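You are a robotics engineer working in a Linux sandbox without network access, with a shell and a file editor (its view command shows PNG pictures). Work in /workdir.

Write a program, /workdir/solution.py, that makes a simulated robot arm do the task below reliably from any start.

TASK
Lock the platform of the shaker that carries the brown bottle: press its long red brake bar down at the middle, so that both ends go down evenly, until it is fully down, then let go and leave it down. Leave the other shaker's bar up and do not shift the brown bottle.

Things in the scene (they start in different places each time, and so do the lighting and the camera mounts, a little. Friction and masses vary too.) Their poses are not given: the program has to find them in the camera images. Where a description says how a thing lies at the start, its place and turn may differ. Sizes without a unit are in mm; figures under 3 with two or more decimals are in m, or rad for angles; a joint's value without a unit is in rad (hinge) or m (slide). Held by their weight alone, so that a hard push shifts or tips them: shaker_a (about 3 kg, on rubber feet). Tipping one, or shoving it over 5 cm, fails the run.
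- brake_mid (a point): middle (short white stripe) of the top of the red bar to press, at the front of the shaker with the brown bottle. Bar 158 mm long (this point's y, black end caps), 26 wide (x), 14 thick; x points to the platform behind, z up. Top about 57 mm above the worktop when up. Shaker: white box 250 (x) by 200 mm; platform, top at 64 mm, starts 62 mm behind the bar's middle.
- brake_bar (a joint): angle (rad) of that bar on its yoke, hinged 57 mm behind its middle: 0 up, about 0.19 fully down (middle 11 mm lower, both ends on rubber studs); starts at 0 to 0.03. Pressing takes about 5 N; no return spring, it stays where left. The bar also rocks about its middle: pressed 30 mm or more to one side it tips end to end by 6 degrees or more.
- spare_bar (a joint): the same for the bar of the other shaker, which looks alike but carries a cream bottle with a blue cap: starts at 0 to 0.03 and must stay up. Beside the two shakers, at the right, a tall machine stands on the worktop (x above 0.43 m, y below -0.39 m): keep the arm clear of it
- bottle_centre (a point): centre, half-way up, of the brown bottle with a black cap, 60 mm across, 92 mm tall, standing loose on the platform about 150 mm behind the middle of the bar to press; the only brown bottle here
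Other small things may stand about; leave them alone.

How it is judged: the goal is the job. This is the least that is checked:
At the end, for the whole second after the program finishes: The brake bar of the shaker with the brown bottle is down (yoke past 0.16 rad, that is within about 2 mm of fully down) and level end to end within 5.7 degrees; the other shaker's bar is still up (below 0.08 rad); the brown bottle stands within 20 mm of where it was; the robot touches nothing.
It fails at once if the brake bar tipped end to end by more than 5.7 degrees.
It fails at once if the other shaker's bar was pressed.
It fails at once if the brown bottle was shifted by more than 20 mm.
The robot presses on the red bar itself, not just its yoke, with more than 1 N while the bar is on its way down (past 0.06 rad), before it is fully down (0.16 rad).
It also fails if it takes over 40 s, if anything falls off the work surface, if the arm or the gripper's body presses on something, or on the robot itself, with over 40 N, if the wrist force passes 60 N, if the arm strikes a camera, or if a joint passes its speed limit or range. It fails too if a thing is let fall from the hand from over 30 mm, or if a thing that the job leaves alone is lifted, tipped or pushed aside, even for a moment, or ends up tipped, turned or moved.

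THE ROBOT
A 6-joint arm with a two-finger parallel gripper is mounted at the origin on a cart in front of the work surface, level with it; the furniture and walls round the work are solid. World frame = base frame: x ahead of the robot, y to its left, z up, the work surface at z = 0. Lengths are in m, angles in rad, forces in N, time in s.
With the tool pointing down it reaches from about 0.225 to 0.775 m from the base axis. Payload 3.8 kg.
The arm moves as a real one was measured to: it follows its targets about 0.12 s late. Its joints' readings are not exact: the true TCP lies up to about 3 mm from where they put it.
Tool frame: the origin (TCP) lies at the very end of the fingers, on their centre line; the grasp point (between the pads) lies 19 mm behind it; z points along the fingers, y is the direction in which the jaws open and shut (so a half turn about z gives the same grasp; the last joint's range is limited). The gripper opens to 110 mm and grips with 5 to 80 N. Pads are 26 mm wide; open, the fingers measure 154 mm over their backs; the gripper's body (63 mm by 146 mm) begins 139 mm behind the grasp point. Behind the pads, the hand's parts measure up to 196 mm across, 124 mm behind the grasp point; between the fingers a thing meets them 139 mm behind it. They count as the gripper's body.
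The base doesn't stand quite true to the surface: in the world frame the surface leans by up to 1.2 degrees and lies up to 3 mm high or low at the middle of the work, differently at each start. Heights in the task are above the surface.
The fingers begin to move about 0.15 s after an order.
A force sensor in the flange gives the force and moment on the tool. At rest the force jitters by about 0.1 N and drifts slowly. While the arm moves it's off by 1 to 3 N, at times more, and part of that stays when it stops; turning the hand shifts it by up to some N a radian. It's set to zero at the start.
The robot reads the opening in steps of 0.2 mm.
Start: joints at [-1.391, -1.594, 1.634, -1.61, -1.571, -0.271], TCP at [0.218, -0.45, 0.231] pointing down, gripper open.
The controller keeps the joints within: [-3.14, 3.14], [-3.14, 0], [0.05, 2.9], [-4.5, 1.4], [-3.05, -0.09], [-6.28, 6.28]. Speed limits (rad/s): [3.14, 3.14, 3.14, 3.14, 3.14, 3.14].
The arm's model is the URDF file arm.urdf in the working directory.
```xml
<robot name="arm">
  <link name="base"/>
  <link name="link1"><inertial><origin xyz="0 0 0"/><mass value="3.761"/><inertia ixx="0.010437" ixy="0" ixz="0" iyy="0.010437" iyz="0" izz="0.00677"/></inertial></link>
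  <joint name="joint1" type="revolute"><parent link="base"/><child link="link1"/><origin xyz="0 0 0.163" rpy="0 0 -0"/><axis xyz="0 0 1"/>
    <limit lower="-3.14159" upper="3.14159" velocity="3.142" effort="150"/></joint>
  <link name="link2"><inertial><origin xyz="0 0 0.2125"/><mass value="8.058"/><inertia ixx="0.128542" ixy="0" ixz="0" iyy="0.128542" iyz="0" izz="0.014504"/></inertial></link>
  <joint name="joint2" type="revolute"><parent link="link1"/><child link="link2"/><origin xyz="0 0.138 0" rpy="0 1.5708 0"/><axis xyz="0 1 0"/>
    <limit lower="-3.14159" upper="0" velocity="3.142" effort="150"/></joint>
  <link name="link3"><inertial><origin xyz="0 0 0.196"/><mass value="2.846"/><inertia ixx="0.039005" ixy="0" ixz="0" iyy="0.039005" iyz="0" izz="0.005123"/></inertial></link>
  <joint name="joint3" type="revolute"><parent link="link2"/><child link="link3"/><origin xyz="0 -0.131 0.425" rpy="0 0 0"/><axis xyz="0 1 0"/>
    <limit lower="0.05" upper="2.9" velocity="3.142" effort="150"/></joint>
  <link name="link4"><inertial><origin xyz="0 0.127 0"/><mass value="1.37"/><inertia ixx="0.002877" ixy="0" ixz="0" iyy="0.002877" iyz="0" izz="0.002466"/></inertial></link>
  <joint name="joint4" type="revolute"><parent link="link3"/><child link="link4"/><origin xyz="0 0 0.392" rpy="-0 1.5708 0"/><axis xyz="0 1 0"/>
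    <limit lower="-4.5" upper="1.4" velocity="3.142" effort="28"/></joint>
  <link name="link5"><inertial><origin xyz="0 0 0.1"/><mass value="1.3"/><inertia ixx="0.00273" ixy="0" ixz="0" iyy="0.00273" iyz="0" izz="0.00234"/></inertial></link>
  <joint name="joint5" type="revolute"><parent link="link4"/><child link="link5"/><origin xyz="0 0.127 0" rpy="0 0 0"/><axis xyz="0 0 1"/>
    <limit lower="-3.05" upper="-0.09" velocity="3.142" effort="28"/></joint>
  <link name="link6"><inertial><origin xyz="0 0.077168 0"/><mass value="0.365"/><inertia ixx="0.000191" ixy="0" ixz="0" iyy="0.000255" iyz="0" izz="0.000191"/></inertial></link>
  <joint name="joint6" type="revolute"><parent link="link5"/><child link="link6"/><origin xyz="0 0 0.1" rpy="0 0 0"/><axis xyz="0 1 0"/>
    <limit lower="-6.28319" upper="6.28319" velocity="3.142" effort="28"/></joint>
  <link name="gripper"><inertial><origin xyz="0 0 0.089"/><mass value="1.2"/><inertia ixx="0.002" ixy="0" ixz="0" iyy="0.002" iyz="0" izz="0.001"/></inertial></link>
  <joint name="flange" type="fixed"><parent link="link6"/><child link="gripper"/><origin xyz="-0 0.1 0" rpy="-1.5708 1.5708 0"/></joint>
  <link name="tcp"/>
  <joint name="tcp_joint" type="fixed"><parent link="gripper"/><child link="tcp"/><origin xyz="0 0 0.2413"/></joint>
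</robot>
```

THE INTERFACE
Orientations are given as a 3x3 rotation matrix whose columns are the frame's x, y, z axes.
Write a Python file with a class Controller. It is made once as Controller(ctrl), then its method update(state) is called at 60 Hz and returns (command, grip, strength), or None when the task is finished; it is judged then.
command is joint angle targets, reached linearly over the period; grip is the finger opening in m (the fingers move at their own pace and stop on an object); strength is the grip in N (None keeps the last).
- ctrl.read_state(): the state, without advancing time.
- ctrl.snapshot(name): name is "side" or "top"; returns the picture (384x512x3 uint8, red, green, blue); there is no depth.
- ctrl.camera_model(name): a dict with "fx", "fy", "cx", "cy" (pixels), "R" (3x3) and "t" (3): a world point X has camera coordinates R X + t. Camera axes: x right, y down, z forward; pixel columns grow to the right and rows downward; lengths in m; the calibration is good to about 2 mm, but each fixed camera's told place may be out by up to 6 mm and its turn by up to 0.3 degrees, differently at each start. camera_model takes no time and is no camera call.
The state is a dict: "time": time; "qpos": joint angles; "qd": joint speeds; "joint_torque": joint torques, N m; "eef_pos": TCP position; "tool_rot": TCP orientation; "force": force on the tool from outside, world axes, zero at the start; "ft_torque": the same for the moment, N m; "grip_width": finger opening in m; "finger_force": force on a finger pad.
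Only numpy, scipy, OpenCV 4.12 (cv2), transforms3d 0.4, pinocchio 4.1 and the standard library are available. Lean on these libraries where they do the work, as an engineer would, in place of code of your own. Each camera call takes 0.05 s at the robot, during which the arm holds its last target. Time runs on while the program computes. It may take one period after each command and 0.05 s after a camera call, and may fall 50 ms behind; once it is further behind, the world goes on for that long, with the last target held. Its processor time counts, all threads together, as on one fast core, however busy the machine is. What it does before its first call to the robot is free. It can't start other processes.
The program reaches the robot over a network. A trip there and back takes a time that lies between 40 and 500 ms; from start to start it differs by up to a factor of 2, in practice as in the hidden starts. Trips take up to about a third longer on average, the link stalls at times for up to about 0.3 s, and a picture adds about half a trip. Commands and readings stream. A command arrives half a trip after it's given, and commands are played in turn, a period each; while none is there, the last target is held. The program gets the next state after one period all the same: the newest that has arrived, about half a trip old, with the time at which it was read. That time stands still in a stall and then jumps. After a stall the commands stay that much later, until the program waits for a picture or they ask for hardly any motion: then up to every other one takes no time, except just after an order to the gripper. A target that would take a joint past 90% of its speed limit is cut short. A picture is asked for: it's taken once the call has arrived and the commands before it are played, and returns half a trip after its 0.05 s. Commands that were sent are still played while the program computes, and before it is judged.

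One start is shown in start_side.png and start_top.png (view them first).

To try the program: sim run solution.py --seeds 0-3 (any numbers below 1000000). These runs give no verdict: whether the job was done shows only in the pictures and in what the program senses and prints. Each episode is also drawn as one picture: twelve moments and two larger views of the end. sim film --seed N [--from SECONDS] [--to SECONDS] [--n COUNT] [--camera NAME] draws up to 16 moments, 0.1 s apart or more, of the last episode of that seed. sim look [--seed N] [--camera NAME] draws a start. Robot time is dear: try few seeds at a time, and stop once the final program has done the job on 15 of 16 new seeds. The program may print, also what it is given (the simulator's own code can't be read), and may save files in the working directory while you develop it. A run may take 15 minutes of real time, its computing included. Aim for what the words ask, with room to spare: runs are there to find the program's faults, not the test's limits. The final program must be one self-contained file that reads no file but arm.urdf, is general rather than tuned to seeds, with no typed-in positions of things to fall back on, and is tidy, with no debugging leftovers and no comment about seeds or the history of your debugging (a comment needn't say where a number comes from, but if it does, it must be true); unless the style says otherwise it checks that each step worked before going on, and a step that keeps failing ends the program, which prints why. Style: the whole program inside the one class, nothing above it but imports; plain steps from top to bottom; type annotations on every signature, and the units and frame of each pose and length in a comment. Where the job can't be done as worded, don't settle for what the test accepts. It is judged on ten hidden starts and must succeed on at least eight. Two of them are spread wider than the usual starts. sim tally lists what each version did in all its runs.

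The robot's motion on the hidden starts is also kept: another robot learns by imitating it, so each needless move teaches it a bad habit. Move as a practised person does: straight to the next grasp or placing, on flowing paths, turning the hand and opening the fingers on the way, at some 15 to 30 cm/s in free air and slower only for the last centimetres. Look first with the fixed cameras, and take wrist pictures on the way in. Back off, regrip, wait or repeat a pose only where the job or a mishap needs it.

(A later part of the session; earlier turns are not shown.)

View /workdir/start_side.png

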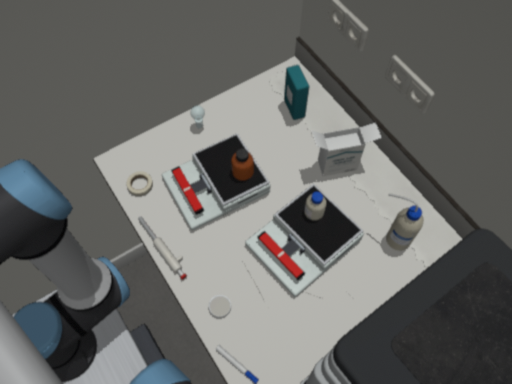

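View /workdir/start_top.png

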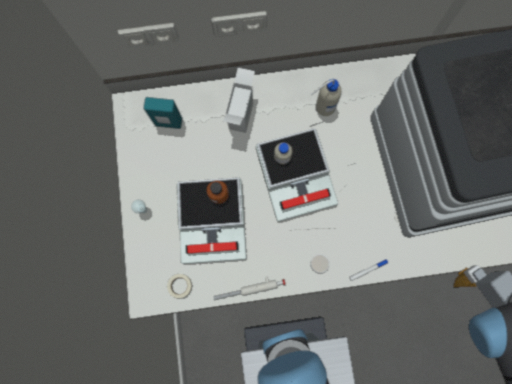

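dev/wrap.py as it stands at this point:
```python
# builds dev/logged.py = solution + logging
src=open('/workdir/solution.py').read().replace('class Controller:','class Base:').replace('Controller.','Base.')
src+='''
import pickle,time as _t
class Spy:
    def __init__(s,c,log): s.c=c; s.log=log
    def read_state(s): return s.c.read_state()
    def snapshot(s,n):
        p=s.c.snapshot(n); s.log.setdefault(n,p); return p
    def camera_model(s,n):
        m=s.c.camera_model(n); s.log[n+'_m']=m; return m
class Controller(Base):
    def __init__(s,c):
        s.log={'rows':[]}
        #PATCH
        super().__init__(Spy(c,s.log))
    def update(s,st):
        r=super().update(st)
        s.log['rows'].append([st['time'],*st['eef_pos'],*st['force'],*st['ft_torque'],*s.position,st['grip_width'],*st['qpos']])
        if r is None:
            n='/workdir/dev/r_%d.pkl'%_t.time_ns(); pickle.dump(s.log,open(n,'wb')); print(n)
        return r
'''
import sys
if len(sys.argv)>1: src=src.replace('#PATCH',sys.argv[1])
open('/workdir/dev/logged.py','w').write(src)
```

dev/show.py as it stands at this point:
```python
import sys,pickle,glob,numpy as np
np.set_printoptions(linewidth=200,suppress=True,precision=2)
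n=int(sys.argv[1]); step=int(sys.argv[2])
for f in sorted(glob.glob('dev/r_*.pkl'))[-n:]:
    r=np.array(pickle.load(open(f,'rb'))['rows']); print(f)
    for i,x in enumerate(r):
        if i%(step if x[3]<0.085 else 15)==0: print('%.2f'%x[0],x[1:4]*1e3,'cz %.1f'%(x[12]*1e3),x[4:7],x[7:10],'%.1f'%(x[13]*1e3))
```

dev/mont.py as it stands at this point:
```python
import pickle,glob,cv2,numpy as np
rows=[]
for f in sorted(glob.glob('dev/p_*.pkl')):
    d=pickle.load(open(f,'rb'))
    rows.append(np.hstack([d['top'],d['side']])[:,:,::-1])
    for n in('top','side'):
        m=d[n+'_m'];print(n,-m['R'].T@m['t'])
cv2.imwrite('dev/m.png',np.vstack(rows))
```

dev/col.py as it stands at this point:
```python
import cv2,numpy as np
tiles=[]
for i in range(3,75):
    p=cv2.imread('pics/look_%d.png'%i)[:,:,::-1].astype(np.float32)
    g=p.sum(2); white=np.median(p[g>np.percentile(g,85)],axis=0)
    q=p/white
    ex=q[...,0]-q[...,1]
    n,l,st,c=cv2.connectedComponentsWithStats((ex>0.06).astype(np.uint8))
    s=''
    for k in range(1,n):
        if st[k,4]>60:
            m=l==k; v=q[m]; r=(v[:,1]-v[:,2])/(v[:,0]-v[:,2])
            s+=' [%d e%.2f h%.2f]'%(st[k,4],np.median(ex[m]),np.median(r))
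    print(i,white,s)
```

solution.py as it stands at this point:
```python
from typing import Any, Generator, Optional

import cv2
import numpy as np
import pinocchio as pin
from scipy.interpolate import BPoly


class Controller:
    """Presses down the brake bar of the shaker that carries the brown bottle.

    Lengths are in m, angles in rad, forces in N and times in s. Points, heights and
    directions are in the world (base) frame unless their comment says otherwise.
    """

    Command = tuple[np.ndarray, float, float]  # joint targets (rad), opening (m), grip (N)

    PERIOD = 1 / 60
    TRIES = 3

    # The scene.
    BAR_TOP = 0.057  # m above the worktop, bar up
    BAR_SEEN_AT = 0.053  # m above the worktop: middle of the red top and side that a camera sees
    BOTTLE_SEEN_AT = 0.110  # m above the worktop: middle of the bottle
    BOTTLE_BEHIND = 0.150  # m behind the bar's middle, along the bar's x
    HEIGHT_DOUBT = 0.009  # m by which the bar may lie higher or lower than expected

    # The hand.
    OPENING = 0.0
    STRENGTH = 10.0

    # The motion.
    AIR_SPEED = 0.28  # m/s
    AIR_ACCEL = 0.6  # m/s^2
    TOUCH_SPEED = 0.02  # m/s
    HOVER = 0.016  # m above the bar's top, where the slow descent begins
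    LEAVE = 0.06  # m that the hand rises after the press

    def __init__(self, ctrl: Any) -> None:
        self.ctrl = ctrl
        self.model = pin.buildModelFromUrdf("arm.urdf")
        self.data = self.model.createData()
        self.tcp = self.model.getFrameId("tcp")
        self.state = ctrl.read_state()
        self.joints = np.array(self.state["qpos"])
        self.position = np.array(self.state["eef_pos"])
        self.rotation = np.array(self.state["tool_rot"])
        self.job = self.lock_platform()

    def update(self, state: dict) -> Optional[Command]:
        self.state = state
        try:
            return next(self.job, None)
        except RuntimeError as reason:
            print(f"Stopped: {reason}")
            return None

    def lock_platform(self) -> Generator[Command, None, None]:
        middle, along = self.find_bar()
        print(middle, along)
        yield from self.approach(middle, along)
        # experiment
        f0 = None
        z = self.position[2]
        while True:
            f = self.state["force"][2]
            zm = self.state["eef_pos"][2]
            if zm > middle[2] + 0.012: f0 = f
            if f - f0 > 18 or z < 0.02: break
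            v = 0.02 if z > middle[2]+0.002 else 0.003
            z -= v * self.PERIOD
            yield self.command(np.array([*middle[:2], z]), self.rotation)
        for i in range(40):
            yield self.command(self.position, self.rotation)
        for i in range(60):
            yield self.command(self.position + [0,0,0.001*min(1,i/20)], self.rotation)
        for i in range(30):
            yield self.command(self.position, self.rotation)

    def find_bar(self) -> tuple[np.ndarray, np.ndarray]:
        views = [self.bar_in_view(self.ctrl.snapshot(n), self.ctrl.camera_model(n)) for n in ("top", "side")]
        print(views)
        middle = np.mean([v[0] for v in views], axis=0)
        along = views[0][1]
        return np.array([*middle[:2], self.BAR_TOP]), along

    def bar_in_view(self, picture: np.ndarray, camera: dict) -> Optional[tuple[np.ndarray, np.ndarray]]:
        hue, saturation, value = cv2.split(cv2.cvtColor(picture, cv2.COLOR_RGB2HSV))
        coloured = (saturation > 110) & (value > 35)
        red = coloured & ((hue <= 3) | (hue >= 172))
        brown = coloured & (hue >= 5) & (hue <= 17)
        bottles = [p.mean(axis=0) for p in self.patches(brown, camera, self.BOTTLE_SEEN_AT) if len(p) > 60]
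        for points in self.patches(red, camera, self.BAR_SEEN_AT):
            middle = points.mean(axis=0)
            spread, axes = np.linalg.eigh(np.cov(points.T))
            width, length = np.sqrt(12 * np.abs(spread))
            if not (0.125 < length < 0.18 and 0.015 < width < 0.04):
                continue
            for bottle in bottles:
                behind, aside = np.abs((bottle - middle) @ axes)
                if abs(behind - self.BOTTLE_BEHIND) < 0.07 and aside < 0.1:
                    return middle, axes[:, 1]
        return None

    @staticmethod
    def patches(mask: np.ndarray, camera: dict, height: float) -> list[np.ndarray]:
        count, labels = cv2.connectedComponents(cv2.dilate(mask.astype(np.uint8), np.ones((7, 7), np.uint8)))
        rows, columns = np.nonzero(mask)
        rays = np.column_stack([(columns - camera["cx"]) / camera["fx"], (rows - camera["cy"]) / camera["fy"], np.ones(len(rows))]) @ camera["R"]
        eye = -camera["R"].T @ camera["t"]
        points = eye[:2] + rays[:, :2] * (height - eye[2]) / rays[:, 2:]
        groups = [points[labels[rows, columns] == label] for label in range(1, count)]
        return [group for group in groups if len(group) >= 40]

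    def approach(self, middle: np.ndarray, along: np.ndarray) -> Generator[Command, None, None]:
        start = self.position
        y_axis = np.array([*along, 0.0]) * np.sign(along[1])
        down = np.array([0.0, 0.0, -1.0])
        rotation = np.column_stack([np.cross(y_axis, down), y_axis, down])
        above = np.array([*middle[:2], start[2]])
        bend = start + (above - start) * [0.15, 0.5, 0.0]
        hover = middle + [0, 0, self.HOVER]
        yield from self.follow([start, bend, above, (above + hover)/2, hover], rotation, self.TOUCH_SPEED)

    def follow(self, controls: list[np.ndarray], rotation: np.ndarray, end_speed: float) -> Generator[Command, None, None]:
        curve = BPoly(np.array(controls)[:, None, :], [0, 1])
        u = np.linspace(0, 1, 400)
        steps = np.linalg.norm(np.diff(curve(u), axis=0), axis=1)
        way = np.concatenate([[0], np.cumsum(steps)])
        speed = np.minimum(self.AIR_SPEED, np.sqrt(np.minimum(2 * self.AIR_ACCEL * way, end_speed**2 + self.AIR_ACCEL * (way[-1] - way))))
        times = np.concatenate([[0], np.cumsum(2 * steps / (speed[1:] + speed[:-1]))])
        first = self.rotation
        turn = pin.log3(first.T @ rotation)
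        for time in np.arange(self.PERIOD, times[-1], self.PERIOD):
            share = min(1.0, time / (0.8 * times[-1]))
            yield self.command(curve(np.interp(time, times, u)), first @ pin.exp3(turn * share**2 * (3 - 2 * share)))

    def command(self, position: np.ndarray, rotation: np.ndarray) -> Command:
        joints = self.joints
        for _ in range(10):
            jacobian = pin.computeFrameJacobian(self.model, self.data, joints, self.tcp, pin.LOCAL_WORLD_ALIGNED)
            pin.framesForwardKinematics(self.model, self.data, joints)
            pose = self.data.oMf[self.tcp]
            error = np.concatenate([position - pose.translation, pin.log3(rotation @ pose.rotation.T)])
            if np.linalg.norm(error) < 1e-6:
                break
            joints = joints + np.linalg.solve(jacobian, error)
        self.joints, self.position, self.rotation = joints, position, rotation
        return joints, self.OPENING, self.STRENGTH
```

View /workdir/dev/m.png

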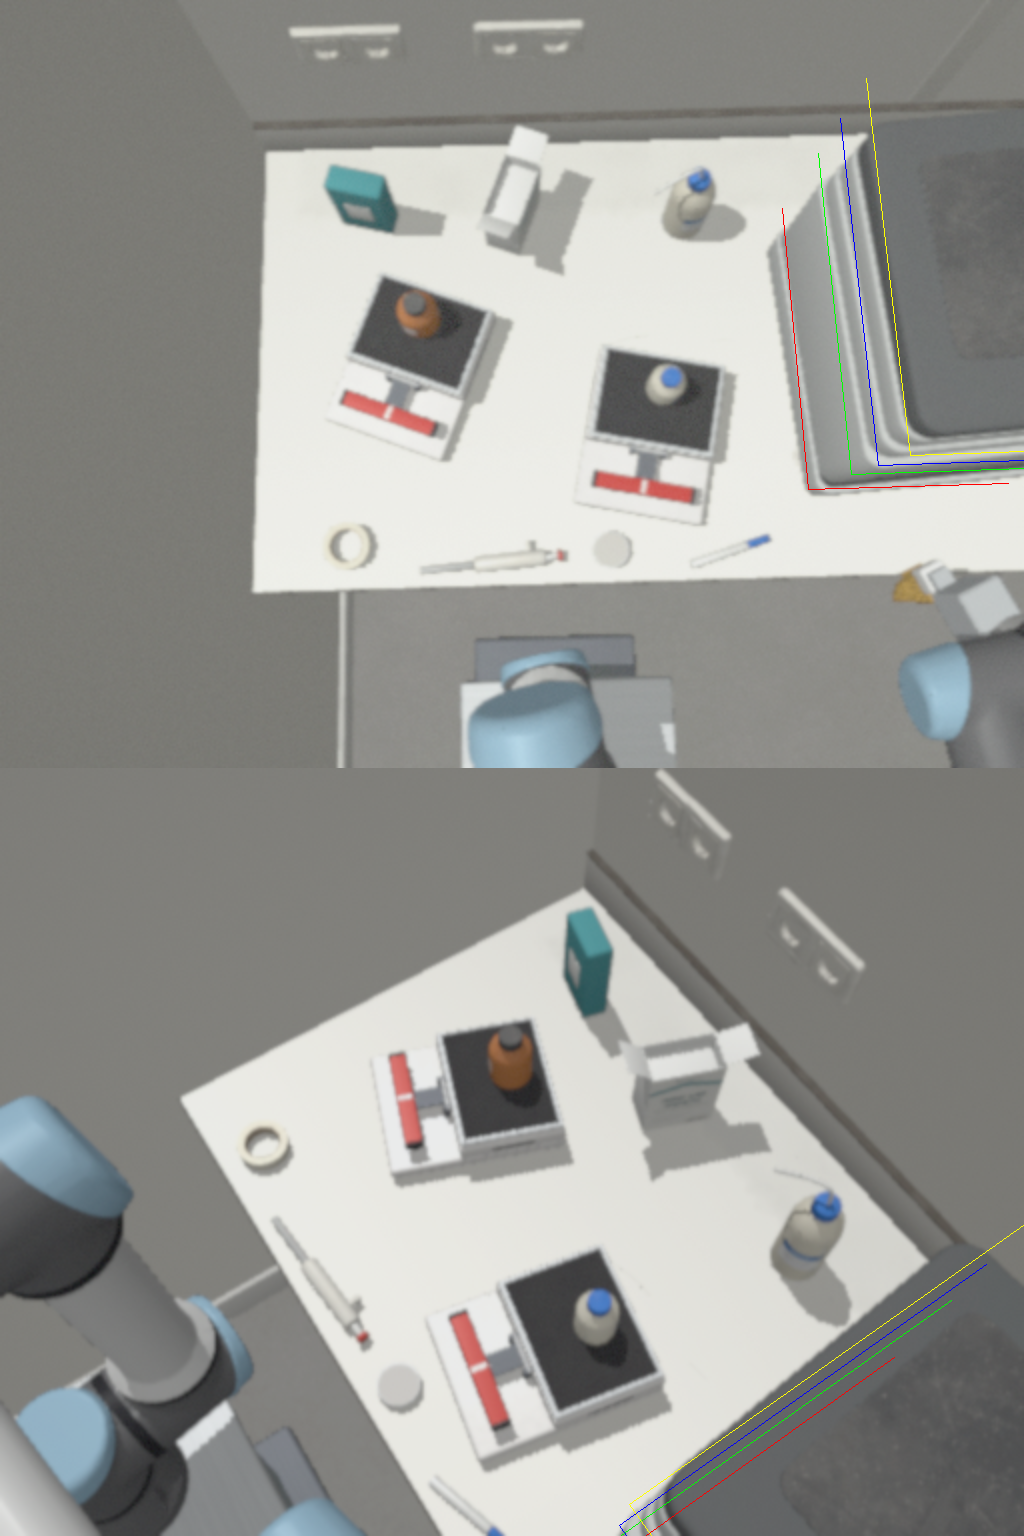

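```bash
cd /workdir; cat > solution.py <<'E'
from collections import deque
from typing import Any, Generator, Iterator, Optional

import cv2
import numpy as np
import pinocchio as pin
from scipy.interpolate import BPoly


class Controller:
    """Presses down the brake bar of the shaker that carries the brown bottle.

    Lengths are in m, angles in rad, forces in N and times in s. Points, heights, directions
    and rotations are in the world (base) frame unless their comment says otherwise.
    """

    Command = tuple[np.ndarray, float, float]  # joint targets (rad), opening (m), grip (N)
    Bar = tuple[np.ndarray, np.ndarray]  # middle (x, y in m) and unit direction to the platform

    PERIOD = 1 / 60  # s
    LOOKS = 3
    PRESSES = 2
    PATIENCE = 8.0  # s that a step which waits on the robot may take

    # The scene.
    BAR_TOP = 0.057  # m, world z of the bar's top when up
    HEIGHT_DOUBT = 0.011  # m that the bar may lie higher or lower than that
    BAR_SEEN_AT = 0.053  # m, world z of the middle of the red faces that a camera sees
    BOTTLE_SEEN_AT = 0.110  # m, world z of the bottle's centre
    BOTTLE_BEHIND = 0.150  # m from the bar's middle to the bottle, along the bar's x
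    CAMERA_DOUBT = 0.035  # m that the two cameras may disagree on a point

    # The hand: one fingertip on either side of the white stripe keeps the bar level.
    OPENING = 0.008  # m
    STRENGTH = 20.0  # N

    # Moving in free air.
    AIR_SPEED = 0.28  # m/s
    AIR_ACCEL = 0.7  # m/s^2
    AIR_BRAKE = 0.4  # m/s^2
    HOVER = 0.016  # m above the bar's top, where the press begins
    LIFT = 0.060  # m that the hand rises after the press
    BUMP_FORCE = 25.0  # N

    # Pressing.
    PRESS_SPEED = 0.022  # m/s
    PRESS_GAIN = 8.0  # 1/s, how fast the target closes on the lowest height allowed
    FREE_LEAD = 0.0095  # m that the target may go below the last height read without touch
    STOP_LEAD = 0.0025  # m that the target may go below the newest height read
    MIN_TRAVEL = 0.006  # m that the fingers must have carried the bar
    MAX_TRAVEL = 0.015  # m after which the fingers must have met the bar's stop
    TOUCH_FORCE = 2.0  # N
    DOWN_FORCE = 12.0  # N, well above what it takes to move the bar
    BLOCKED_FORCE = 22.0  # N

    def __init__(self, ctrl: Any) -> None:
        self.model = pin.buildModelFromUrdf("arm.urdf")
        self.data = self.model.createData()
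        self.tcp = self.model.getFrameId("tcp")
        self.ctrl = ctrl
        self.state = ctrl.read_state()
        # The last target: joint angles (rad), TCP position (m, world) and rotation (world).
        self.joints = np.array(self.state["qpos"])
        self.position = np.array(self.state["eef_pos"])
        self.rotation = np.array(self.state["tool_rot"])
        self.job = self.lock_platform()

    def update(self, state: dict) -> Optional[Command]:
        self.state = state
        try:
            return next(self.job, None)
        except RuntimeError as reason:
            print(f"Stopped: {reason}.")
            return None

    # The job.

    def lock_platform(self) -> Iterator[Command]:
        home, home_rotation = self.position, self.rotation  # TCP pose (m, world), out of view
        for attempt in range(self.PRESSES):
            if attempt > 0:
                yield from self.travel(self.way_in(home, self.position)[::-1], home_rotation, 0.0)
            middle, back = self.find_bar()
            yield from self.approach(middle, back)
            fault = yield from self.press()
            yield from self.let_go()
            if fault is None:
                print("The brake bar is down and the hand is clear.")
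                return
            print(f"The press failed: {fault}.")
        raise RuntimeError(f"the bar was not felt to go down in {self.PRESSES} presses")

    def find_bar(self) -> Bar:
        """The bar to press, averaged over the fixed cameras that see it with the bottle."""
        for _ in range(self.LOOKS):
            views = [self.bar_in_view(self.ctrl.snapshot(name), self.ctrl.camera_model(name))
                     for name in ("top", "side")]
            bars = [bar for bar in views if bar is not None]
            if bars and np.linalg.norm(bars[0][0] - bars[-1][0]) < self.CAMERA_DOUBT:
                middle, back = np.mean(bars, axis=0)
                return middle, back / np.linalg.norm(back)
        raise RuntimeError("the cameras do not agree on a red bar in front of a brown bottle")

    def approach(self, middle: np.ndarray, back: np.ndarray) -> Iterator[Command]:
        """Swing to just above the bar's middle, pointing down, with the jaws along the bar."""
        hover = np.array([*middle, self.BAR_TOP + self.HOVER])  # m, world
        x_axis, z_axis = np.array([*-back, 0.0]), np.array([0.0, 0.0, -1.0])  # tool axes, world
        rotation = np.column_stack([x_axis, np.cross(z_axis, x_axis), z_axis])
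        yield from self.travel(self.way_in(self.position, hover), rotation, self.PRESS_SPEED)

    def press(self) -> Generator[Command, None, Optional[str]]:
        """Push straight down until the bar has given way and met its stop; return any fault.

        The readings come late, so the target may lead them only by what is safe: by about the
        bar's travel from where the fingers were last free, and by a little beyond that.
        """
        highest = self.BAR_TOP + self.HEIGHT_DOUBT  # m, world z
        lowest = self.BAR_TOP - self.HEIGHT_DOUBT - self.MAX_TRAVEL  # m, world z
        free = highest  # m, world z at which the fingers last touched nothing
        offsets = deque([self.state["force"][2]], maxlen=20)  # N, read above the bar
        deadline = self.state["time"] + self.PATIENCE
        while self.state["time"] < deadline:
            height, force = self.state["eef_pos"][2], self.state["force"][2]  # m and N, world z
            if height > highest:
                offsets.append(force)
            push = force - np.median(offsets)
            if push < self.TOUCH_FORCE:
                free = min(height, highest)
            travel = free - height  # m

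            if push > self.DOWN_FORCE and travel > self.MIN_TRAVEL:
                print(f"The bar met its stop after {1000 * travel:.1f} mm.")
                return None
            if push > self.BLOCKED_FORCE:
                return f"the fingers were blocked after {1000 * travel:.1f} mm"
            if height < lowest:
                return "the fingers met no stop where the bar should be"

            floor = min(free - self.FREE_LEAD, height - self.STOP_LEAD)  # m, world z
            speed = np.clip(self.PRESS_GAIN * (self.position[2] - floor), 0.0, self.PRESS_SPEED)
            yield self.command(self.position - [0.0, 0.0, speed * self.PERIOD], self.rotation)
        return "it took too long"

    def let_go(self) -> Iterator[Command]:
        """Rise straight off the bar and check that the hand got clear of it."""
        lifted = self.position + [0.0, 0.0, self.LIFT]  # m, world
        yield from self.follow([self.position, lifted], self.rotation, 0.0)
        deadline = self.state["time"] + self.PATIENCE
        while self.state["eef_pos"][2] < lifted[2] - self.LIFT / 2:
            if self.state["time"] > deadline:
                raise RuntimeError("the hand did not rise from the bar")
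            yield self.command(lifted, self.rotation)

    # Seeing.

    def bar_in_view(self, picture: np.ndarray, camera: dict) -> Optional[Bar]:
        """The red bar that has the brown bottle behind it in one picture, if there is one."""
        bars, bottles = [], []
        for pixels, redness, yellowness in self.reddish_patches(picture):
            if yellowness < 0.13:
                solid = pixels[redness > np.median(redness) / 2]
                points = self.on_plane(solid, camera, self.BAR_SEEN_AT)  # x, y in m, world
                variances, axes = np.linalg.eigh(np.cov(points.T))
                width, length = np.sqrt(12 * np.abs(variances))  # m, of an equal rectangle
                if 0.015 < width < 0.040 and 0.135 < length < 0.175:
                    middle, across = points.mean(axis=0), axes[:, 0]
                    # A shaker faces the robot, so its platform lies on the bar's far side.
                    bars.append((middle, across * np.sign(across[0])))
            elif yellowness < 0.47:
                bottles.append(self.on_plane(pixels, camera, self.BOTTLE_SEEN_AT).mean(axis=0))

        best, least = None, 0.11  # m that the bottle may stand from its usual place
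        for middle, back in bars:
            for bottle in bottles:
                distance = np.linalg.norm(middle + self.BOTTLE_BEHIND * back - bottle)
                if distance < least:
                    best, least = (middle, back), distance
        return best

    @staticmethod
    def reddish_patches(picture: np.ndarray) -> Iterator[tuple[np.ndarray, np.ndarray, float]]:
        """Each red to orange patch: pixels (column, row), their redness, and its yellowness.

        Colours are taken relative to the white worktop and as differences between channels,
        so that the light's tint and glare hardly matter. Yellowness is 0 for red, 1 for yellow.
        """
        sample = picture[::4, ::4].reshape(-1, 3)
        brightness = sample.sum(axis=1)
        white = np.median(sample[brightness >= np.percentile(brightness, 85)], axis=0)
        red, green, blue = cv2.split(picture / white.astype(np.float32))
        redness = red - green
        mask = (redness > 0.06).astype(np.uint8)
        # Dilating joins the bar's two halves across the stripe.
        _, labels = cv2.connectedComponents(cv2.dilate(mask, np.ones((5, 5), np.uint8)))
        labels *= mask
        for label in np.flatnonzero(np.bincount(labels.ravel())[1:] >= 100) + 1:
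            patch = np.nonzero(labels == label)
            yellowness = np.median(green[patch] - blue[patch]) / np.median(red[patch] - blue[patch])
            yield np.column_stack(patch[::-1]), redness[patch], float(yellowness)

    @staticmethod
    def on_plane(pixels: np.ndarray, camera: dict, height: float) -> np.ndarray:
        """World x, y (m) at which the rays of pixels (column, row) reach world z = height (m)."""
        slopes = (pixels - [camera["cx"], camera["cy"]]) / [camera["fx"], camera["fy"]]
        rays = np.column_stack([slopes, np.ones(len(slopes))]) @ camera["R"]
        eye = -camera["R"].T @ camera["t"]  # m, world
        return eye[:2] + rays[:, :2] * (height - eye[2]) / rays[:, 2:]

    # Moving.

    @staticmethod
    def way_in(start: np.ndarray, end: np.ndarray) -> list[np.ndarray]:
        """Bezier control points (m, world) of an arc that stays high and ends straight down.

        It sets off to the left before it reaches out, to keep clear of the tall machine.
        """
        above = np.array([end[0], end[1], start[2]])
        bend = start + (above - start) * [0.15, 0.5, 0.0]
        return [start, bend, above, (above + end) / 2, end]

    def travel(self, controls: list[np.ndarray], rotation: np.ndarray,
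               end_speed: float) -> Iterator[Command]:
        """Follow a curve through free air, checking that the hand meets nothing."""
        for command in self.follow(controls, rotation, end_speed):
            if np.linalg.norm(self.state["force"]) > self.BUMP_FORCE:
                raise RuntimeError("the hand met something on its way")
            yield command

    def follow(self, controls: list[np.ndarray], rotation: np.ndarray,
               end_speed: float) -> Iterator[Command]:
        """Move the TCP from rest along a Bezier curve (m, world) to end_speed (m/s).

        The hand turns to rotation (world) on the way.
        """
        curve = BPoly(np.array(controls)[:, None, :], [0.0, 1.0])
        knots = np.linspace(0.0, 1.0, 1000)
        steps = np.linalg.norm(np.diff(curve(knots), axis=0), axis=1)  # m
        way = np.concatenate([[0.0], np.cumsum(steps)])  # m along the curve
        speeding_up = np.sqrt(2 * self.AIR_ACCEL * way)
        slowing_down = np.sqrt(end_speed**2 + 2 * self.AIR_BRAKE * (way[-1] - way))
        speeds = np.minimum(self.AIR_SPEED, np.minimum(speeding_up, slowing_down))
        times = np.concatenate([[0.0], np.cumsum(2 * steps / (speeds[1:] + speeds[:-1]))])

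        first = self.rotation
        turn = pin.log3(first.T @ rotation)  # rad, tool frame
        for time in np.linspace(0.0, times[-1], round(times[-1] / self.PERIOD) + 1)[1:]:
            share = min(1.0, time / (0.85 * times[-1]))
            yield self.command(curve(np.interp(time, times, knots)),
                               first @ pin.exp3(turn * share**2 * (3 - 2 * share)))

    def command(self, position: np.ndarray, rotation: np.ndarray) -> Command:
        """The command for a TCP pose (m, world) near the last one, by Newton's method."""
        joints = self.joints
        for _ in range(10):
            pin.framesForwardKinematics(self.model, self.data, joints)
            pose = self.data.oMf[self.tcp]
            error = np.concatenate([position - pose.translation,
                                    pin.log3(rotation @ pose.rotation.T)])
            if np.linalg.norm(error) < 1e-6:
                self.joints, self.position, self.rotation = joints, position, rotation
                return joints, self.OPENING, self.STRENGTH
            jacobian = pin.computeFrameJacobian(self.model, self.data, joints, self.tcp,
                                                pin.LOCAL_WORLD_ALIGNED)
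            joints = joints + np.linalg.solve(jacobian, error)
        raise RuntimeError("the bar is out of the arm's reach")
E
cat > dev/off.py <<'E'
import sys,pickle,glob,numpy as np,cv2,time,pinocchio as pin
sys.path.insert(0,'.')
from solution import Controller as C
d=pickle.load(open(sorted(glob.glob('dev/p_*.pkl'))[0],'rb'))
class K:
    def read_state(s): return d['s0']
c=C(K())
ids=[(3+i,15+i) for i in range(12)]+[(i,i+1) for i in range(27,75,2)]
for pair in ids:
    o=[]
    for i,n in zip(pair,('top','side')):
        p=cv2.imread('pics/look_%d.png'%i)[:,:,::-1].copy(); t=time.time()
        b=c.bar_in_view(p,d[n+'_m']); t=time.time()-t
        o.append(None if b is None else (np.round(b[0],2).tolist(),round(np.degrees(np.arctan2(b[1][1],b[1][0])))))
    print(pair,o,round(t,3))
def dist(p): return np.hypot(max(0.43-p[0],0),max(p[1]+0.39,0))
for x,y in[(.42,-.25),(.5,-.25),(.62,-.22),(.66,-.15),(.42,.38),(.65,.35)]:
  for a in(-.7,0,.7):
    c=C(K()); m=[9,9]; Q=[]
    for q,_,_ in c.approach(np.array([x,y]),np.array([np.cos(a),np.sin(a)])):
        Q.append(q); pin.framesForwardKinematics(c.model,c.data,q); w=c.data.oMi[4]
        cap=w.translation-0.055*w.rotation[:,1]
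        m[0]=min(m[0],min(dist(c.position+s*.098*c.rotation[:,1]+t*.032*c.rotation[:,0]) for s in(-1,1) for t in(-1,1))); m[1]=min(m[1],dist(cap)-.045)
    Q=np.array(Q); print(x,y,a,'hand,wrist clearance',np.round(m,3),'T %.1f'%(len(Q)/60),'qd',np.abs(np.diff(Q,axis=0)).max().round(4)*60,np.round(Q[-1],2),round(w.translation[2],2))
E
python3 dev/off.py
```

```text
(3, 15) [([0.52, 0.25], -9), ([0.57, 0.26], -16)] 0.012
(4, 16) [([0.56, 0.26], -36), ([0.6, 0.26], -36)] 0.012
(5, 17) [([0.55, -0.14], 6), ([0.56, -0.14], 7)] 0.012
(6, 18) [([0.48, -0.21], -6), ([0.47, -0.19], -6)] 0.013
(7, 19) [([0.61, -0.14], 37), ([0.64, -0.11], 36)] 0.011
(8, 20) [([0.49, 0.28], -33), ([0.48, 0.29], -29)] 0.009
(9, 21) [([0.51, -0.12], -8), ([0.55, -0.09], -9)] 0.012
(10, 22) [([0.49, 0.22], 8), ([0.52, 0.24], 5)] 0.01
(11, 23) [([0.46, -0.16], -12), ([0.5, -0.14], -7)] 0.011
(12, 24) [([0.48, -0.06], -12), ([0.51, -0.06], -10)] 0.012
(13, 25) [([0.43, -0.15], -15), ([0.44, -0.16], -13)] 0.012
(14, 26) [([0.45, 0.32], -7), ([0.49, 0.31], -6)] 0.011
(27, 28) [([0.45, -0.17], -23), ([0.51, -0.16], -22)] 0.011
(29, 30) [([0.44, 0.25], 6), ([0.48, 0.28], 0)] 0.011
(31, 32) [([0.54, -0.22], 12), ([0.54, -0.21], 12)] 0.011
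(33, 34) [([0.53, 0.22], -6), ([0.57, 0.24], -9)] 0.01
(35, 36) [([0.55, 0.21], 22), ([0.57, 0.2], 20)] 0.011
(37, 38) [([0.54, -0.16], -10), ([0.54, -0.16], -10)] 0.011
(39, 40) [([0.49, 0.23], -18), ([0.53, 0.23], -22)] 0.01
(41, 42) [([0.51, 0.16], -12), ([0.54, 0.19], -10)] 0.012
(43, 44) [([0.47, 0.29], -13), ([0.46, 0.32], -8)] 0.011
(45, 46) [([0.52, -0.18], 15), ([0.53, -0.16], 11)] 0.012
(47, 48) [([0.49, -0.04], -22), ([0.51, -0.02], -24)] 0.012
(49, 50) [([0.55, -0.08], -18), ([0.61, -0.04], -13)] 0.01
(51, 52) [([0.5, 0.24], 5), ([0.5, 0.27], 5)] 0.014
(53, 54) [([0.54, -0.2], -3), ([0.54, -0.18], -4)] 0.011
(55, 56) [([0.57, 0.32], -10), ([0.58, 0.35], -7)] 0.015
(57, 58) [([0.54, -0.16], -18), ([0.55, -0.14], -17)] 0.012
(59, 60) [([0.44, 0.14], -20), ([0.49, 0.17], -13)] 0.013
(61, 62) [([0.53, -0.23], -4), ([0.55, -0.18], -3)] 0.013
(63, 64) [([0.45, -0.13], -40), ([0.5, -0.11], -28)] 0.012
(65, 66) [([0.49, 0.23], -6), ([0.55, 0.26], -7)] 0.012
(67, 68) [([0.52, 0.19], -23), ([0.55, 0.21], -18)] 0.012
(69, 70) [([0.54, 0.07], -3), ([0.55, 0.1], -2)] 0.011
(71, 72) [([0.5, 0.21], -6), ([0.5, 0.22], -4)] 0.012
(73, 74) [([0.56, 0.14], 10), ([0.61, 0.17], 8)] 0.011
0.42 -0.25 -0.7 hand,wrist clearance [0.066 0.184] T 1.9 qd 0.6120000000000001 [-0.81 -1.53  1.99 -2.03 -1.57 -0.11] 0.41
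0.42 -0.25 0 hand,wrist clearance [0.029 0.184] T 1.9 qd 0.6120000000000001 [-0.81 -1.53  1.99 -2.03 -1.57 -0.81] 0.41
0.42 -0.25 0.7 hand,wrist clearance [0.019 0.184] T 1.9 qd 1.104 [-0.81 -1.53  1.99 -2.03 -1.57 -1.51] 0.41
0.5 -0.25 -0.7 hand,wrist clearance [0.032 0.096] T 2.0 qd 0.6120000000000001 [-0.71 -1.36  1.8  -2.   -1.57 -0.01] 0.41
0.5 -0.25 0 hand,wrist clearance [0.002 0.096] T 2.0 qd 0.6120000000000001 [-0.71 -1.36  1.8  -2.   -1.57 -0.71] 0.41
0.5 -0.25 0.7 hand,wrist clearance [0.    0.096] T 2.0 qd 0.972 [-0.71 -1.36  1.8  -2.   -1.57 -1.41] 0.41
0.62 -0.22 -0.7 hand,wrist clearance [0.023 0.02 ] T 2.5 qd 0.6 [-0.55 -1.14  1.5  -1.92 -1.57  0.15] 0.41
0.62 -0.22 0 hand,wrist clearance [0.   0.02] T 2.5 qd 0.6 [-0.55 -1.14  1.5  -1.92 -1.57 -0.55] 0.41
0.62 -0.22 0.7 hand,wrist clearance [0.   0.02] T 2.5 qd 0.768 [-0.55 -1.14  1.5  -1.92 -1.57 -1.25] 0.41
0.66 -0.15 -0.7 hand,wrist clearance [0.059 0.056] T 2.7 qd 0.618 [-0.42 -1.1   1.43 -1.9  -1.57  0.28] 0.41
0.66 -0.15 0 hand,wrist clearance [0.029 0.056] T 2.7 qd 0.618 [-0.42 -1.1   1.43 -1.9  -1.57 -0.42] 0.41
0.66 -0.15 0.7 hand,wrist clearance [0.014 0.056] T 2.7 qd 0.63 [-0.42 -1.1   1.43 -1.9  -1.57 -1.12] 0.41
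0.42 0.38 -0.7 hand,wrist clearance [0.106 0.345] T 3.8 qd 1.032 [ 0.5  -1.35  1.78 -2.   -1.57  1.2 ] 0.41
0.42 0.38 0 hand,wrist clearance [0.107 0.345] T 3.8 qd 1.032 [ 0.5  -1.35  1.78 -2.   -1.57  0.5 ] 0.41
0.42 0.38 0.7 hand,wrist clearance [0.107 0.345] T 3.8 qd 1.032 [ 0.5  -1.35  1.78 -2.   -1.57 -0.2 ] 0.41
0.65 0.35 -0.7 hand,wrist clearance [0.099 0.266] T 4.0 qd 0.828 [ 0.31 -0.95  1.2  -1.82 -1.57  1.01] 0.41
0.65 0.35 0 hand,wrist clearance [0.1   0.266] T 4.0 qd 0.828 [ 0.31 -0.95  1.2  -1.82 -1.57  0.31] 0.41
0.65 0.35 0.7 hand,wrist clearance [0.101 0.266] T 4.0 qd 0.828 [ 0.31 -0.95  1.2  -1.82 -1.57 -0.39] 0.41
```

```bash
cd /workdir; python3 - <<'E'
s=open('solution.py').read()
s=s.replace("bend = start + (above - start) * [0.15, 0.5, 0.0]","bend = start + [0.1 * (end[0] - start[0]), 0.33, 0.0]")
open('solution.py','w').write(s)
E
python3 dev/off.py | tail -18; python3 dev/wrap.py; sim run dev/logged.py --seeds 20,31 2>&1 || true
```

```text
0.42 -0.25 -0.7 hand,wrist clearance [0.066 0.184] T 2.1 qd 0.762 [-0.81 -1.53  1.99 -2.03 -1.57 -0.11] 0.41
0.42 -0.25 0 hand,wrist clearance [0.042 0.184] T 2.1 qd 0.762 [-0.81 -1.53  1.99 -2.03 -1.57 -0.81] 0.41
0.42 -0.25 0.7 hand,wrist clearance [0.044 0.184] T 2.1 qd 0.972 [-0.81 -1.53  1.99 -2.03 -1.57 -1.51] 0.41
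0.5 -0.25 -0.7 hand,wrist clearance [0.044 0.096] T 2.3 qd 0.738 [-0.71 -1.36  1.8  -2.   -1.57 -0.01] 0.41
0.5 -0.25 0 hand,wrist clearance [0.042 0.096] T 2.3 qd 0.738 [-0.71 -1.36  1.8  -2.   -1.57 -0.71] 0.41
0.5 -0.25 0.7 hand,wrist clearance [0.044 0.096] T 2.3 qd 0.756 [-0.71 -1.36  1.8  -2.   -1.57 -1.41] 0.41
0.62 -0.22 -0.7 hand,wrist clearance [0.074 0.021] T 2.7 qd 0.7140000000000001 [-0.55 -1.14  1.5  -1.92 -1.57  0.15] 0.41
0.62 -0.22 0 hand,wrist clearance [0.069 0.021] T 2.7 qd 0.7140000000000001 [-0.55 -1.14  1.5  -1.92 -1.57 -0.55] 0.41
0.62 -0.22 0.7 hand,wrist clearance [0.063 0.021] T 2.7 qd 0.7140000000000001 [-0.55 -1.14  1.5  -1.92 -1.57 -1.25] 0.41
0.66 -0.15 -0.7 hand,wrist clearance [0.098 0.07 ] T 2.9 qd 0.7140000000000001 [-0.42 -1.1   1.43 -1.9  -1.57  0.28] 0.41
0.66 -0.15 0 hand,wrist clearance [0.094 0.07 ] T 2.9 qd 0.7140000000000001 [-0.42 -1.1   1.43 -1.9  -1.57 -0.42] 0.41
0.66 -0.15 0.7 hand,wrist clearance [0.081 0.07 ] T 2.9 qd 0.7140000000000001 [-0.42 -1.1   1.43 -1.9  -1.57 -1.12] 0.41
0.42 0.38 -0.7 hand,wrist clearance [0.106 0.341] T 3.8 qd 1.008 [ 0.5  -1.35  1.78 -2.   -1.57  1.2 ] 0.41
0.42 0.38 0 hand,wrist clearance [0.107 0.341] T 3.8 qd 1.008 [ 0.5  -1.35  1.78 -2.   -1.57  0.5 ] 0.41
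0.42 0.38 0.7 hand,wrist clearance [0.107 0.341] T 3.8 qd 1.008 [ 0.5  -1.35  1.78 -2.   -1.57 -0.2 ] 0.41
0.65 0.35 -0.7 hand,wrist clearance [0.1  0.26] T 4.0 qd 0.816 [ 0.31 -0.95  1.2  -1.82 -1.57  1.01] 0.41
0.65 0.35 0 hand,wrist clearance [0.101 0.26 ] T 4.0 qd 0.816 [ 0.31 -0.95  1.2  -1.82 -1.57  0.31] 0.41
0.65 0.35 0.7 hand,wrist clearance [0.102 0.26 ] T 4.0 qd 0.816 [ 0.31 -0.95  1.2  -1.82 -1.57 -0.39] 0.41
seed 20: ran (7.02 s)
  peaks (forces smoothed over 0.04 s; joint_speed as a share of its limit): {'wrist_N': 22.72, 'joint_speed': 0.25}
  printed:
    The bar met its stop after 9.8 mm.
    The brake bar is down and the hand is clear.
    /workdir/dev/r_1799213414618592217.pkl
seed 31: ran (6.77 s)
  peaks (forces smoothed over 0.04 s; joint_speed as a share of its limit): {'wrist_N': 18.79, 'joint_speed': 0.24}
  printed:
    The bar met its stop after 10.0 mm.
    The brake bar is down and the hand is clear.
    /workdir/dev/r_1799213414835971691.pkl
seed 20 drawn, picture: /workdir/pics/film_8_20.png
seed 31 drawn, picture: /workdir/pics/film_8_31.png
2 run
```

```bash
cd /workdir; python3 dev/show.py 2 4; sim film --seed 31 --from 3.2 --to 6.2 --n 4 --camera side
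```

View /workdir/pics/film_8_31.png

```text
dev/r_1799213414618592217.pkl
0.00 [ 217.84 -450.06  231.1 ] cz 231.1 [0. 0. 0.] [-0.01  0.    0.  ] 110.4
0.78 [ 217.85 -449.92  231.11] cz 231.1 [-0.14 -0.27  0.1 ] [-0.06 -0.01  0.  ] 110.4
1.02 [ 219.06 -434.28  230.98] cz 231.0 [0.34 0.04 0.54] [-0.19  0.03 -0.  ] 54.8
1.27 [ 226.88 -379.82  231.15] cz 230.1 [-3.74 -0.13 -1.24] [-0.03  0.07 -0.01] 8.4
1.52 [ 244.25 -315.23  230.65] cz 226.6 [-1.68 -1.37 -0.5 ] [0.03 0.08 0.  ] 7.9
1.75 [ 272.58 -257.05  228.33] cz 215.8 [-3.43 -0.12  0.42] [0.04 0.09 0.01] 7.9
2.03 [ 325.8  -201.04  219.03] cz 187.0 [-2.9  -1.42  1.64] [0.08 0.09 0.02] 7.9
2.14 [ 350.86 -186.68  211.4 ] cz 133.3 [-2.43 -1.26  1.61] [0.1  0.05 0.03] 7.9
2.50 [ 407.98 -170.81  177.28] cz 90.9 [-5.75 -3.05  2.91] [-0.01  0.24  0.05] 7.9
2.77 [ 433.71 -171.28  124.6 ] cz 73.0 [-3.63 -1.79 -0.2 ] [-0.03 -0.06  0.05] 7.9
3.02 [ 437.53 -171.68   85.85] cz 67.5 [-4.12 -3.91 -0.19] [-0.02  0.03  0.03] 7.9
3.08 [ 437.59 -171.65   80.66] cz 65.3 [-3.67 -3.59 -0.06] [-0.01  0.02  0.03] 7.9
3.20 [ 437.62 -171.66   74.32] cz 63.8 [-4.59 -3.26 -0.18] [-0.02  0.05  0.04] 7.9
3.27 [ 437.67 -171.7    72.28] cz 62.4 [-3.83 -3.54  0.2 ] [-0.03  0.05  0.02] 7.9
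3.33 [ 437.71 -171.72   70.86] cz 60.9 [-4.19 -3.14  0.68] [-0.02  0.03  0.04] 7.9
3.40 [ 437.74 -171.74   69.12] cz 59.9 [-4.33 -3.52  0.65] [-0.01  0.03  0.03] 7.9
3.46 [ 437.7  -171.78   67.83] cz 59.2 [-3.95 -3.57  0.32] [-0.01  0.03  0.04] 7.9
3.52 [ 437.72 -171.76   66.36] cz 58.4 [-4.28 -3.64  0.13] [-0.02  0.05  0.05] 7.9
3.59 [ 437.73 -171.78   64.91] cz 57.3 [-3.96 -3.6   0.34] [-0.01  0.03  0.05] 7.9
3.67 [ 437.72 -171.71   63.2 ] cz 56.0 [-4.12 -3.56  0.66] [-0.02  0.03  0.04] 7.9
3.72 [ 437.72 -171.77   62.14] cz 54.7 [-3.65 -3.35  0.59] [-0.02  0.03  0.03] 7.9
3.78 [ 437.72 -171.7    60.84] cz 53.4 [-4.07 -3.21  0.82] [-0.02  0.02  0.04] 7.9
3.87 [ 437.71 -171.75   59.71] cz 52.2 [-4.54 -3.72  0.75] [-0.01  0.04  0.04] 7.9
3.92 [ 437.74 -171.73   58.98] cz 51.1 [-4.16 -3.45  1.12] [-0.02  0.04  0.04] 7.9
3.97 [ 437.75 -171.79   58.46] cz 50.2 [-4.63 -3.41  2.61] [-0.05  0.15  0.06] 7.9
4.02 [ 437.84 -171.93   57.81] cz 49.7 [-5.79 -3.35  6.11] [-0.05  0.65  0.04] 7.9
4.12 [ 437.77 -171.95   55.87] cz 49.4 [-6.9  -3.41  5.88] [0.05 0.97 0.04] 7.9
4.20 [ 437.68 -171.94   54.41] cz 49.2 [-7.23 -3.53  6.39] [0.07 1.07 0.04] 7.9
4.26 [ 437.65 -171.97   53.32] cz 49.2 [-7.19 -3.19  6.33] [0.07 1.13 0.03] 7.9
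4.33 [ 437.64 -171.96   52.  ] cz 49.1 [-7.62 -3.02  5.87] [0.05 1.14 0.04] 7.9
4.39 [ 437.65 -171.93   51.13] cz 49.0 [-7.71 -3.04  6.46] [0.05 1.12 0.05] 7.9
4.47 [ 437.63 -171.91   50.33] cz 48.6 [-7.43 -2.72  6.86] [0.21 1.16 0.04] 7.9
4.53 [ 437.66 -171.9    49.97] cz 48.1 [-7.45 -1.96  7.09] [0.32 1.17 0.03] 7.9
4.58 [ 437.66 -171.88   49.71] cz 47.8 [-7.57 -2.01  7.07] [0.36 1.18 0.03] 7.9
4.66 [ 437.64 -171.86   49.45] cz 47.4 [-7.8  -2.11  7.68] [0.41 1.24 0.02] 7.9
4.73 [ 437.69 -171.85   49.23] cz 47.2 [-8.32 -1.57  9.09] [0.52 1.4  0.05] 7.9
4.80 [ 437.69 -171.9    48.95] cz 46.9 [-8.97 -0.88 11.57] [0.65 1.65 0.03] 7.9
4.85 [ 437.73 -171.9    48.7 ] cz 47.7 [-9.78 -0.94 13.2 ] [0.8  1.88 0.02] 7.9
4.92 [ 437.75 -171.96   48.43] cz 51.6 [-10.93  -0.01  16.38] [1.01 2.21 0.03] 7.9
5.00 [ 437.8  -171.97   48.15] cz 58.7 [-11.9    0.37  18.83] [1.22 2.55 0.03] 7.9
5.07 [ 437.82 -172.     47.97] cz 68.9 [-12.69   1.06  21.08] [1.37 2.79 0.03] 7.9
5.13 [ 437.77 -171.95   47.97] cz 79.7 [-12.43   0.82  20.02] [1.31 2.72 0.04] 7.9
5.18 [ 437.7  -171.85   48.72] cz 88.7 [-9.65 -0.83 10.97] [0.74 1.81 0.04] 7.9
5.26 [ 437.53 -171.67   52.02] cz 95.8 [-4.3  -2.91 -0.71] [-0.01  0.04  0.05] 7.9
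5.32 [ 437.51 -171.59   57.34] cz 101.2 [-3.97 -4.9  -0.56] [-0.02  0.04  0.05] 7.9
5.38 [ 437.58 -171.65   64.95] cz 104.8 [-4.65 -4.54 -1.56] [-0.04  0.05  0.04] 7.9
5.47 [ 437.81 -171.78   78.44] cz 106.6 [-5.31 -3.13  1.02] [-0.03  0.04  0.06] 7.9
dev/r_1799213414835971691.pkl
0.00 [ 217.84 -450.05  231.12] cz 231.1 [0. 0. 0.] [-0.01  0.    0.01] 110.4
0.62 [ 217.95 -448.83  231.09] cz 231.1 [ 0.   -0.28 -0.51] [-0.06  0.01 -0.02] 110.4
0.87 [ 220.92 -423.81  231.04] cz 231.0 [-0.74 -1.32 -0.55] [-0.14  0.05 -0.01] 24.0
1.10 [ 232.82 -369.17  231.21] cz 230.1 [ 0.   -0.9   0.35] [ 0.    0.07 -0.02] 8.1
1.36 [ 260.   -302.87  230.3 ] cz 227.1 [-0.9  -0.51 -0.59] [ 0.05  0.09 -0.02] 7.9
1.62 [ 303.54 -246.39  227.13] cz 219.2 [-1.33  0.03 -0.73] [ 0.09  0.09 -0.02] 7.9
1.86 [ 358.03 -208.63  219.76] cz 201.7 [-1.76 -0.35  0.23] [ 0.11  0.07 -0.01] 7.9
2.12 [ 423.96 -187.49  202.14] cz 165.1 [-2.13 -0.48 -0.45] [ 0.08 -0.    0.  ] 7.9
2.37 [ 482.05 -183.53  165.7 ] cz 113.6 [-2.52 -0.39  1.31] [ 0.04 -0.15  0.01] 7.9
2.61 [ 506.74 -185.36  116.55] cz 80.8 [-3.78  0.12 -0.31] [ 0.   -0.06 -0.  ] 7.9
2.83 [ 509.93 -185.9    84.99] cz 71.5 [-3.44 -0.5  -0.7 ] [ 0.02  0.01 -0.01] 7.9
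2.89 [ 510.   -185.87   80.03] cz 70.1 [-3.53 -0.04 -1.12] [ 0.03  0.02 -0.01] 7.9
2.97 [ 510.06 -185.91   75.61] cz 68.6 [-3.59 -0.08 -1.05] [ 0.02  0.03 -0.01] 7.9
3.02 [ 510.13 -185.92   73.44] cz 67.1 [-3.85  0.74  0.18] [ 0.01  0.04 -0.  ] 7.9
3.10 [ 510.2  -185.92   71.42] cz 65.7 [-3.21  0.49 -0.29] [ 0.01  0.03 -0.  ] 7.9
3.17 [ 510.2  -185.92   69.86] cz 64.2 [-3.83  0.6  -0.02] [0.01 0.02 0.01] 7.9
3.23 [ 510.22 -185.95   68.58] cz 62.7 [-3.01 -0.04  0.43] [ 0.02  0.04 -0.  ] 7.9
3.30 [ 510.22 -185.95   66.93] cz 61.3 [-3.96 -0.39  0.24] [ 0.    0.03 -0.  ] 7.9
3.36 [ 510.19 -185.96   65.58] cz 59.8 [-3.29 -0.34 -0.17] [ 0.02  0.02 -0.  ] 7.9
3.43 [ 510.17 -185.95   63.95] cz 58.3 [-3.84 -0.17  0.48] [0.   0.03 0.  ] 7.9
3.50 [ 510.21 -186.     62.51] cz 56.9 [-3.43 -0.04 -0.14] [ 0.    0.03 -0.01] 7.9
3.57 [ 510.19 -185.94   61.02] cz 55.4 [-3.07 -0.49  0.41] [ 0.    0.02 -0.  ] 7.9
3.63 [ 510.22 -185.97   59.58] cz 53.9 [-3.74 -0.38  0.04] [ 0.02  0.03 -0.01] 7.9
3.69 [ 510.24 -185.96   58.29] cz 52.5 [-3.57 -0.09  0.49] [0.03 0.03 0.  ] 7.9
3.75 [ 510.21 -185.97   57.01] cz 51.0 [-3.12  0.69  0.58] [ 0.03  0.03 -0.  ] 7.9
3.83 [ 510.18 -185.99   55.16] cz 49.5 [-3.46 -0.15 -0.05] [ 0.    0.03 -0.  ] 7.9
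3.90 [ 510.28 -185.99   53.75] cz 48.1 [-3.65  0.65  4.31] [ 0.07  0.15 -0.02] 7.9
3.98 [ 510.32 -186.16   52.37] cz 46.7 [-5.84  0.13  5.84] [ 0.1   0.66 -0.01] 7.9
4.04 [ 510.28 -186.11   50.9 ] cz 46.0 [-5.39  0.03  5.76] [ 0.07  0.8  -0.  ] 7.9
4.10 [ 510.22 -186.18   49.59] cz 45.5 [-5.71 -0.58  5.47] [ 0.04  0.88 -0.01] 7.9
4.16 [ 510.2  -186.18   48.36] cz 45.3 [-6.37  0.31  5.27] [0.03 0.94 0.  ] 7.9
4.22 [ 510.16 -186.16   47.21] cz 45.1 [-6.29 -0.22  5.39] [0.02 0.93 0.  ] 7.9
4.30 [ 510.16 -186.13   46.32] cz 44.7 [-6.03  0.14  5.39] [0.02 0.91 0.01] 7.9
4.37 [ 510.18 -186.15   45.88] cz 44.2 [-6.14  0.34  5.63] [ 0.06  0.94 -0.01] 7.9
4.43 [ 510.18 -186.13   45.57] cz 43.7 [-6.27  0.01  5.8 ] [ 0.11  0.98 -0.01] 7.9
4.49 [ 510.16 -186.13   45.21] cz 43.3 [-6.36  0.44  6.49] [ 0.18  1.07 -0.  ] 7.9
4.57 [ 510.19 -186.16   44.85] cz 43.0 [-7.4   1.15  8.72] [0.29 1.3  0.  ] 7.9
4.63 [ 510.29 -186.18   44.57] cz 42.6 [-8.2   0.96 11.  ] [0.4  1.55 0.01] 7.9
4.70 [ 510.28 -186.2    44.3 ] cz 43.4 [-8.71  1.51 13.41] [ 0.58  1.8  -0.01] 7.9
4.77 [ 510.32 -186.24   44.04] cz 47.4 [-10.02   2.04  15.72] [0.73 2.07 0.02] 7.9
4.83 [ 510.33 -186.25   43.8 ] cz 54.4 [-10.78   2.57  17.95] [0.88 2.31 0.02] 7.9
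4.90 [ 510.29 -186.25   43.96] cz 64.6 [-9.99  2.71 15.17] [0.73 2.07 0.03] 7.9
4.97 [ 510.1  -186.09   45.6 ] cz 75.4 [-5.5   1.34  2.15] [0.01 0.77 0.  ] 7.9
5.02 [ 510.   -185.89   48.35] cz 84.4 [-3.92  1.36 -2.24] [0.04 0.04 0.  ] 7.9
5.10 [ 510.   -185.85   57.18] cz 91.6 [-3.98  0.94 -2.63] [ 0.02  0.04 -0.01] 7.9
5.17 [ 510.2  -185.94   66.86] cz 96.9 [-4.02 -0.42 -1.74] [0.01 0.03 0.01] 7.9
5.22 [ 510.31 -186.06   75.36] cz 100.5 [-4.28 -1.44 -0.71] [ 0.02  0.02 -0.01] 7.9
5.30 [ 510.38 -186.09   84.97] cz 102.3 [-4.06  0.15 -0.41] [ 0.01  0.04 -0.02] 7.9
picture: /workdir/pics/part_1_31.png
```

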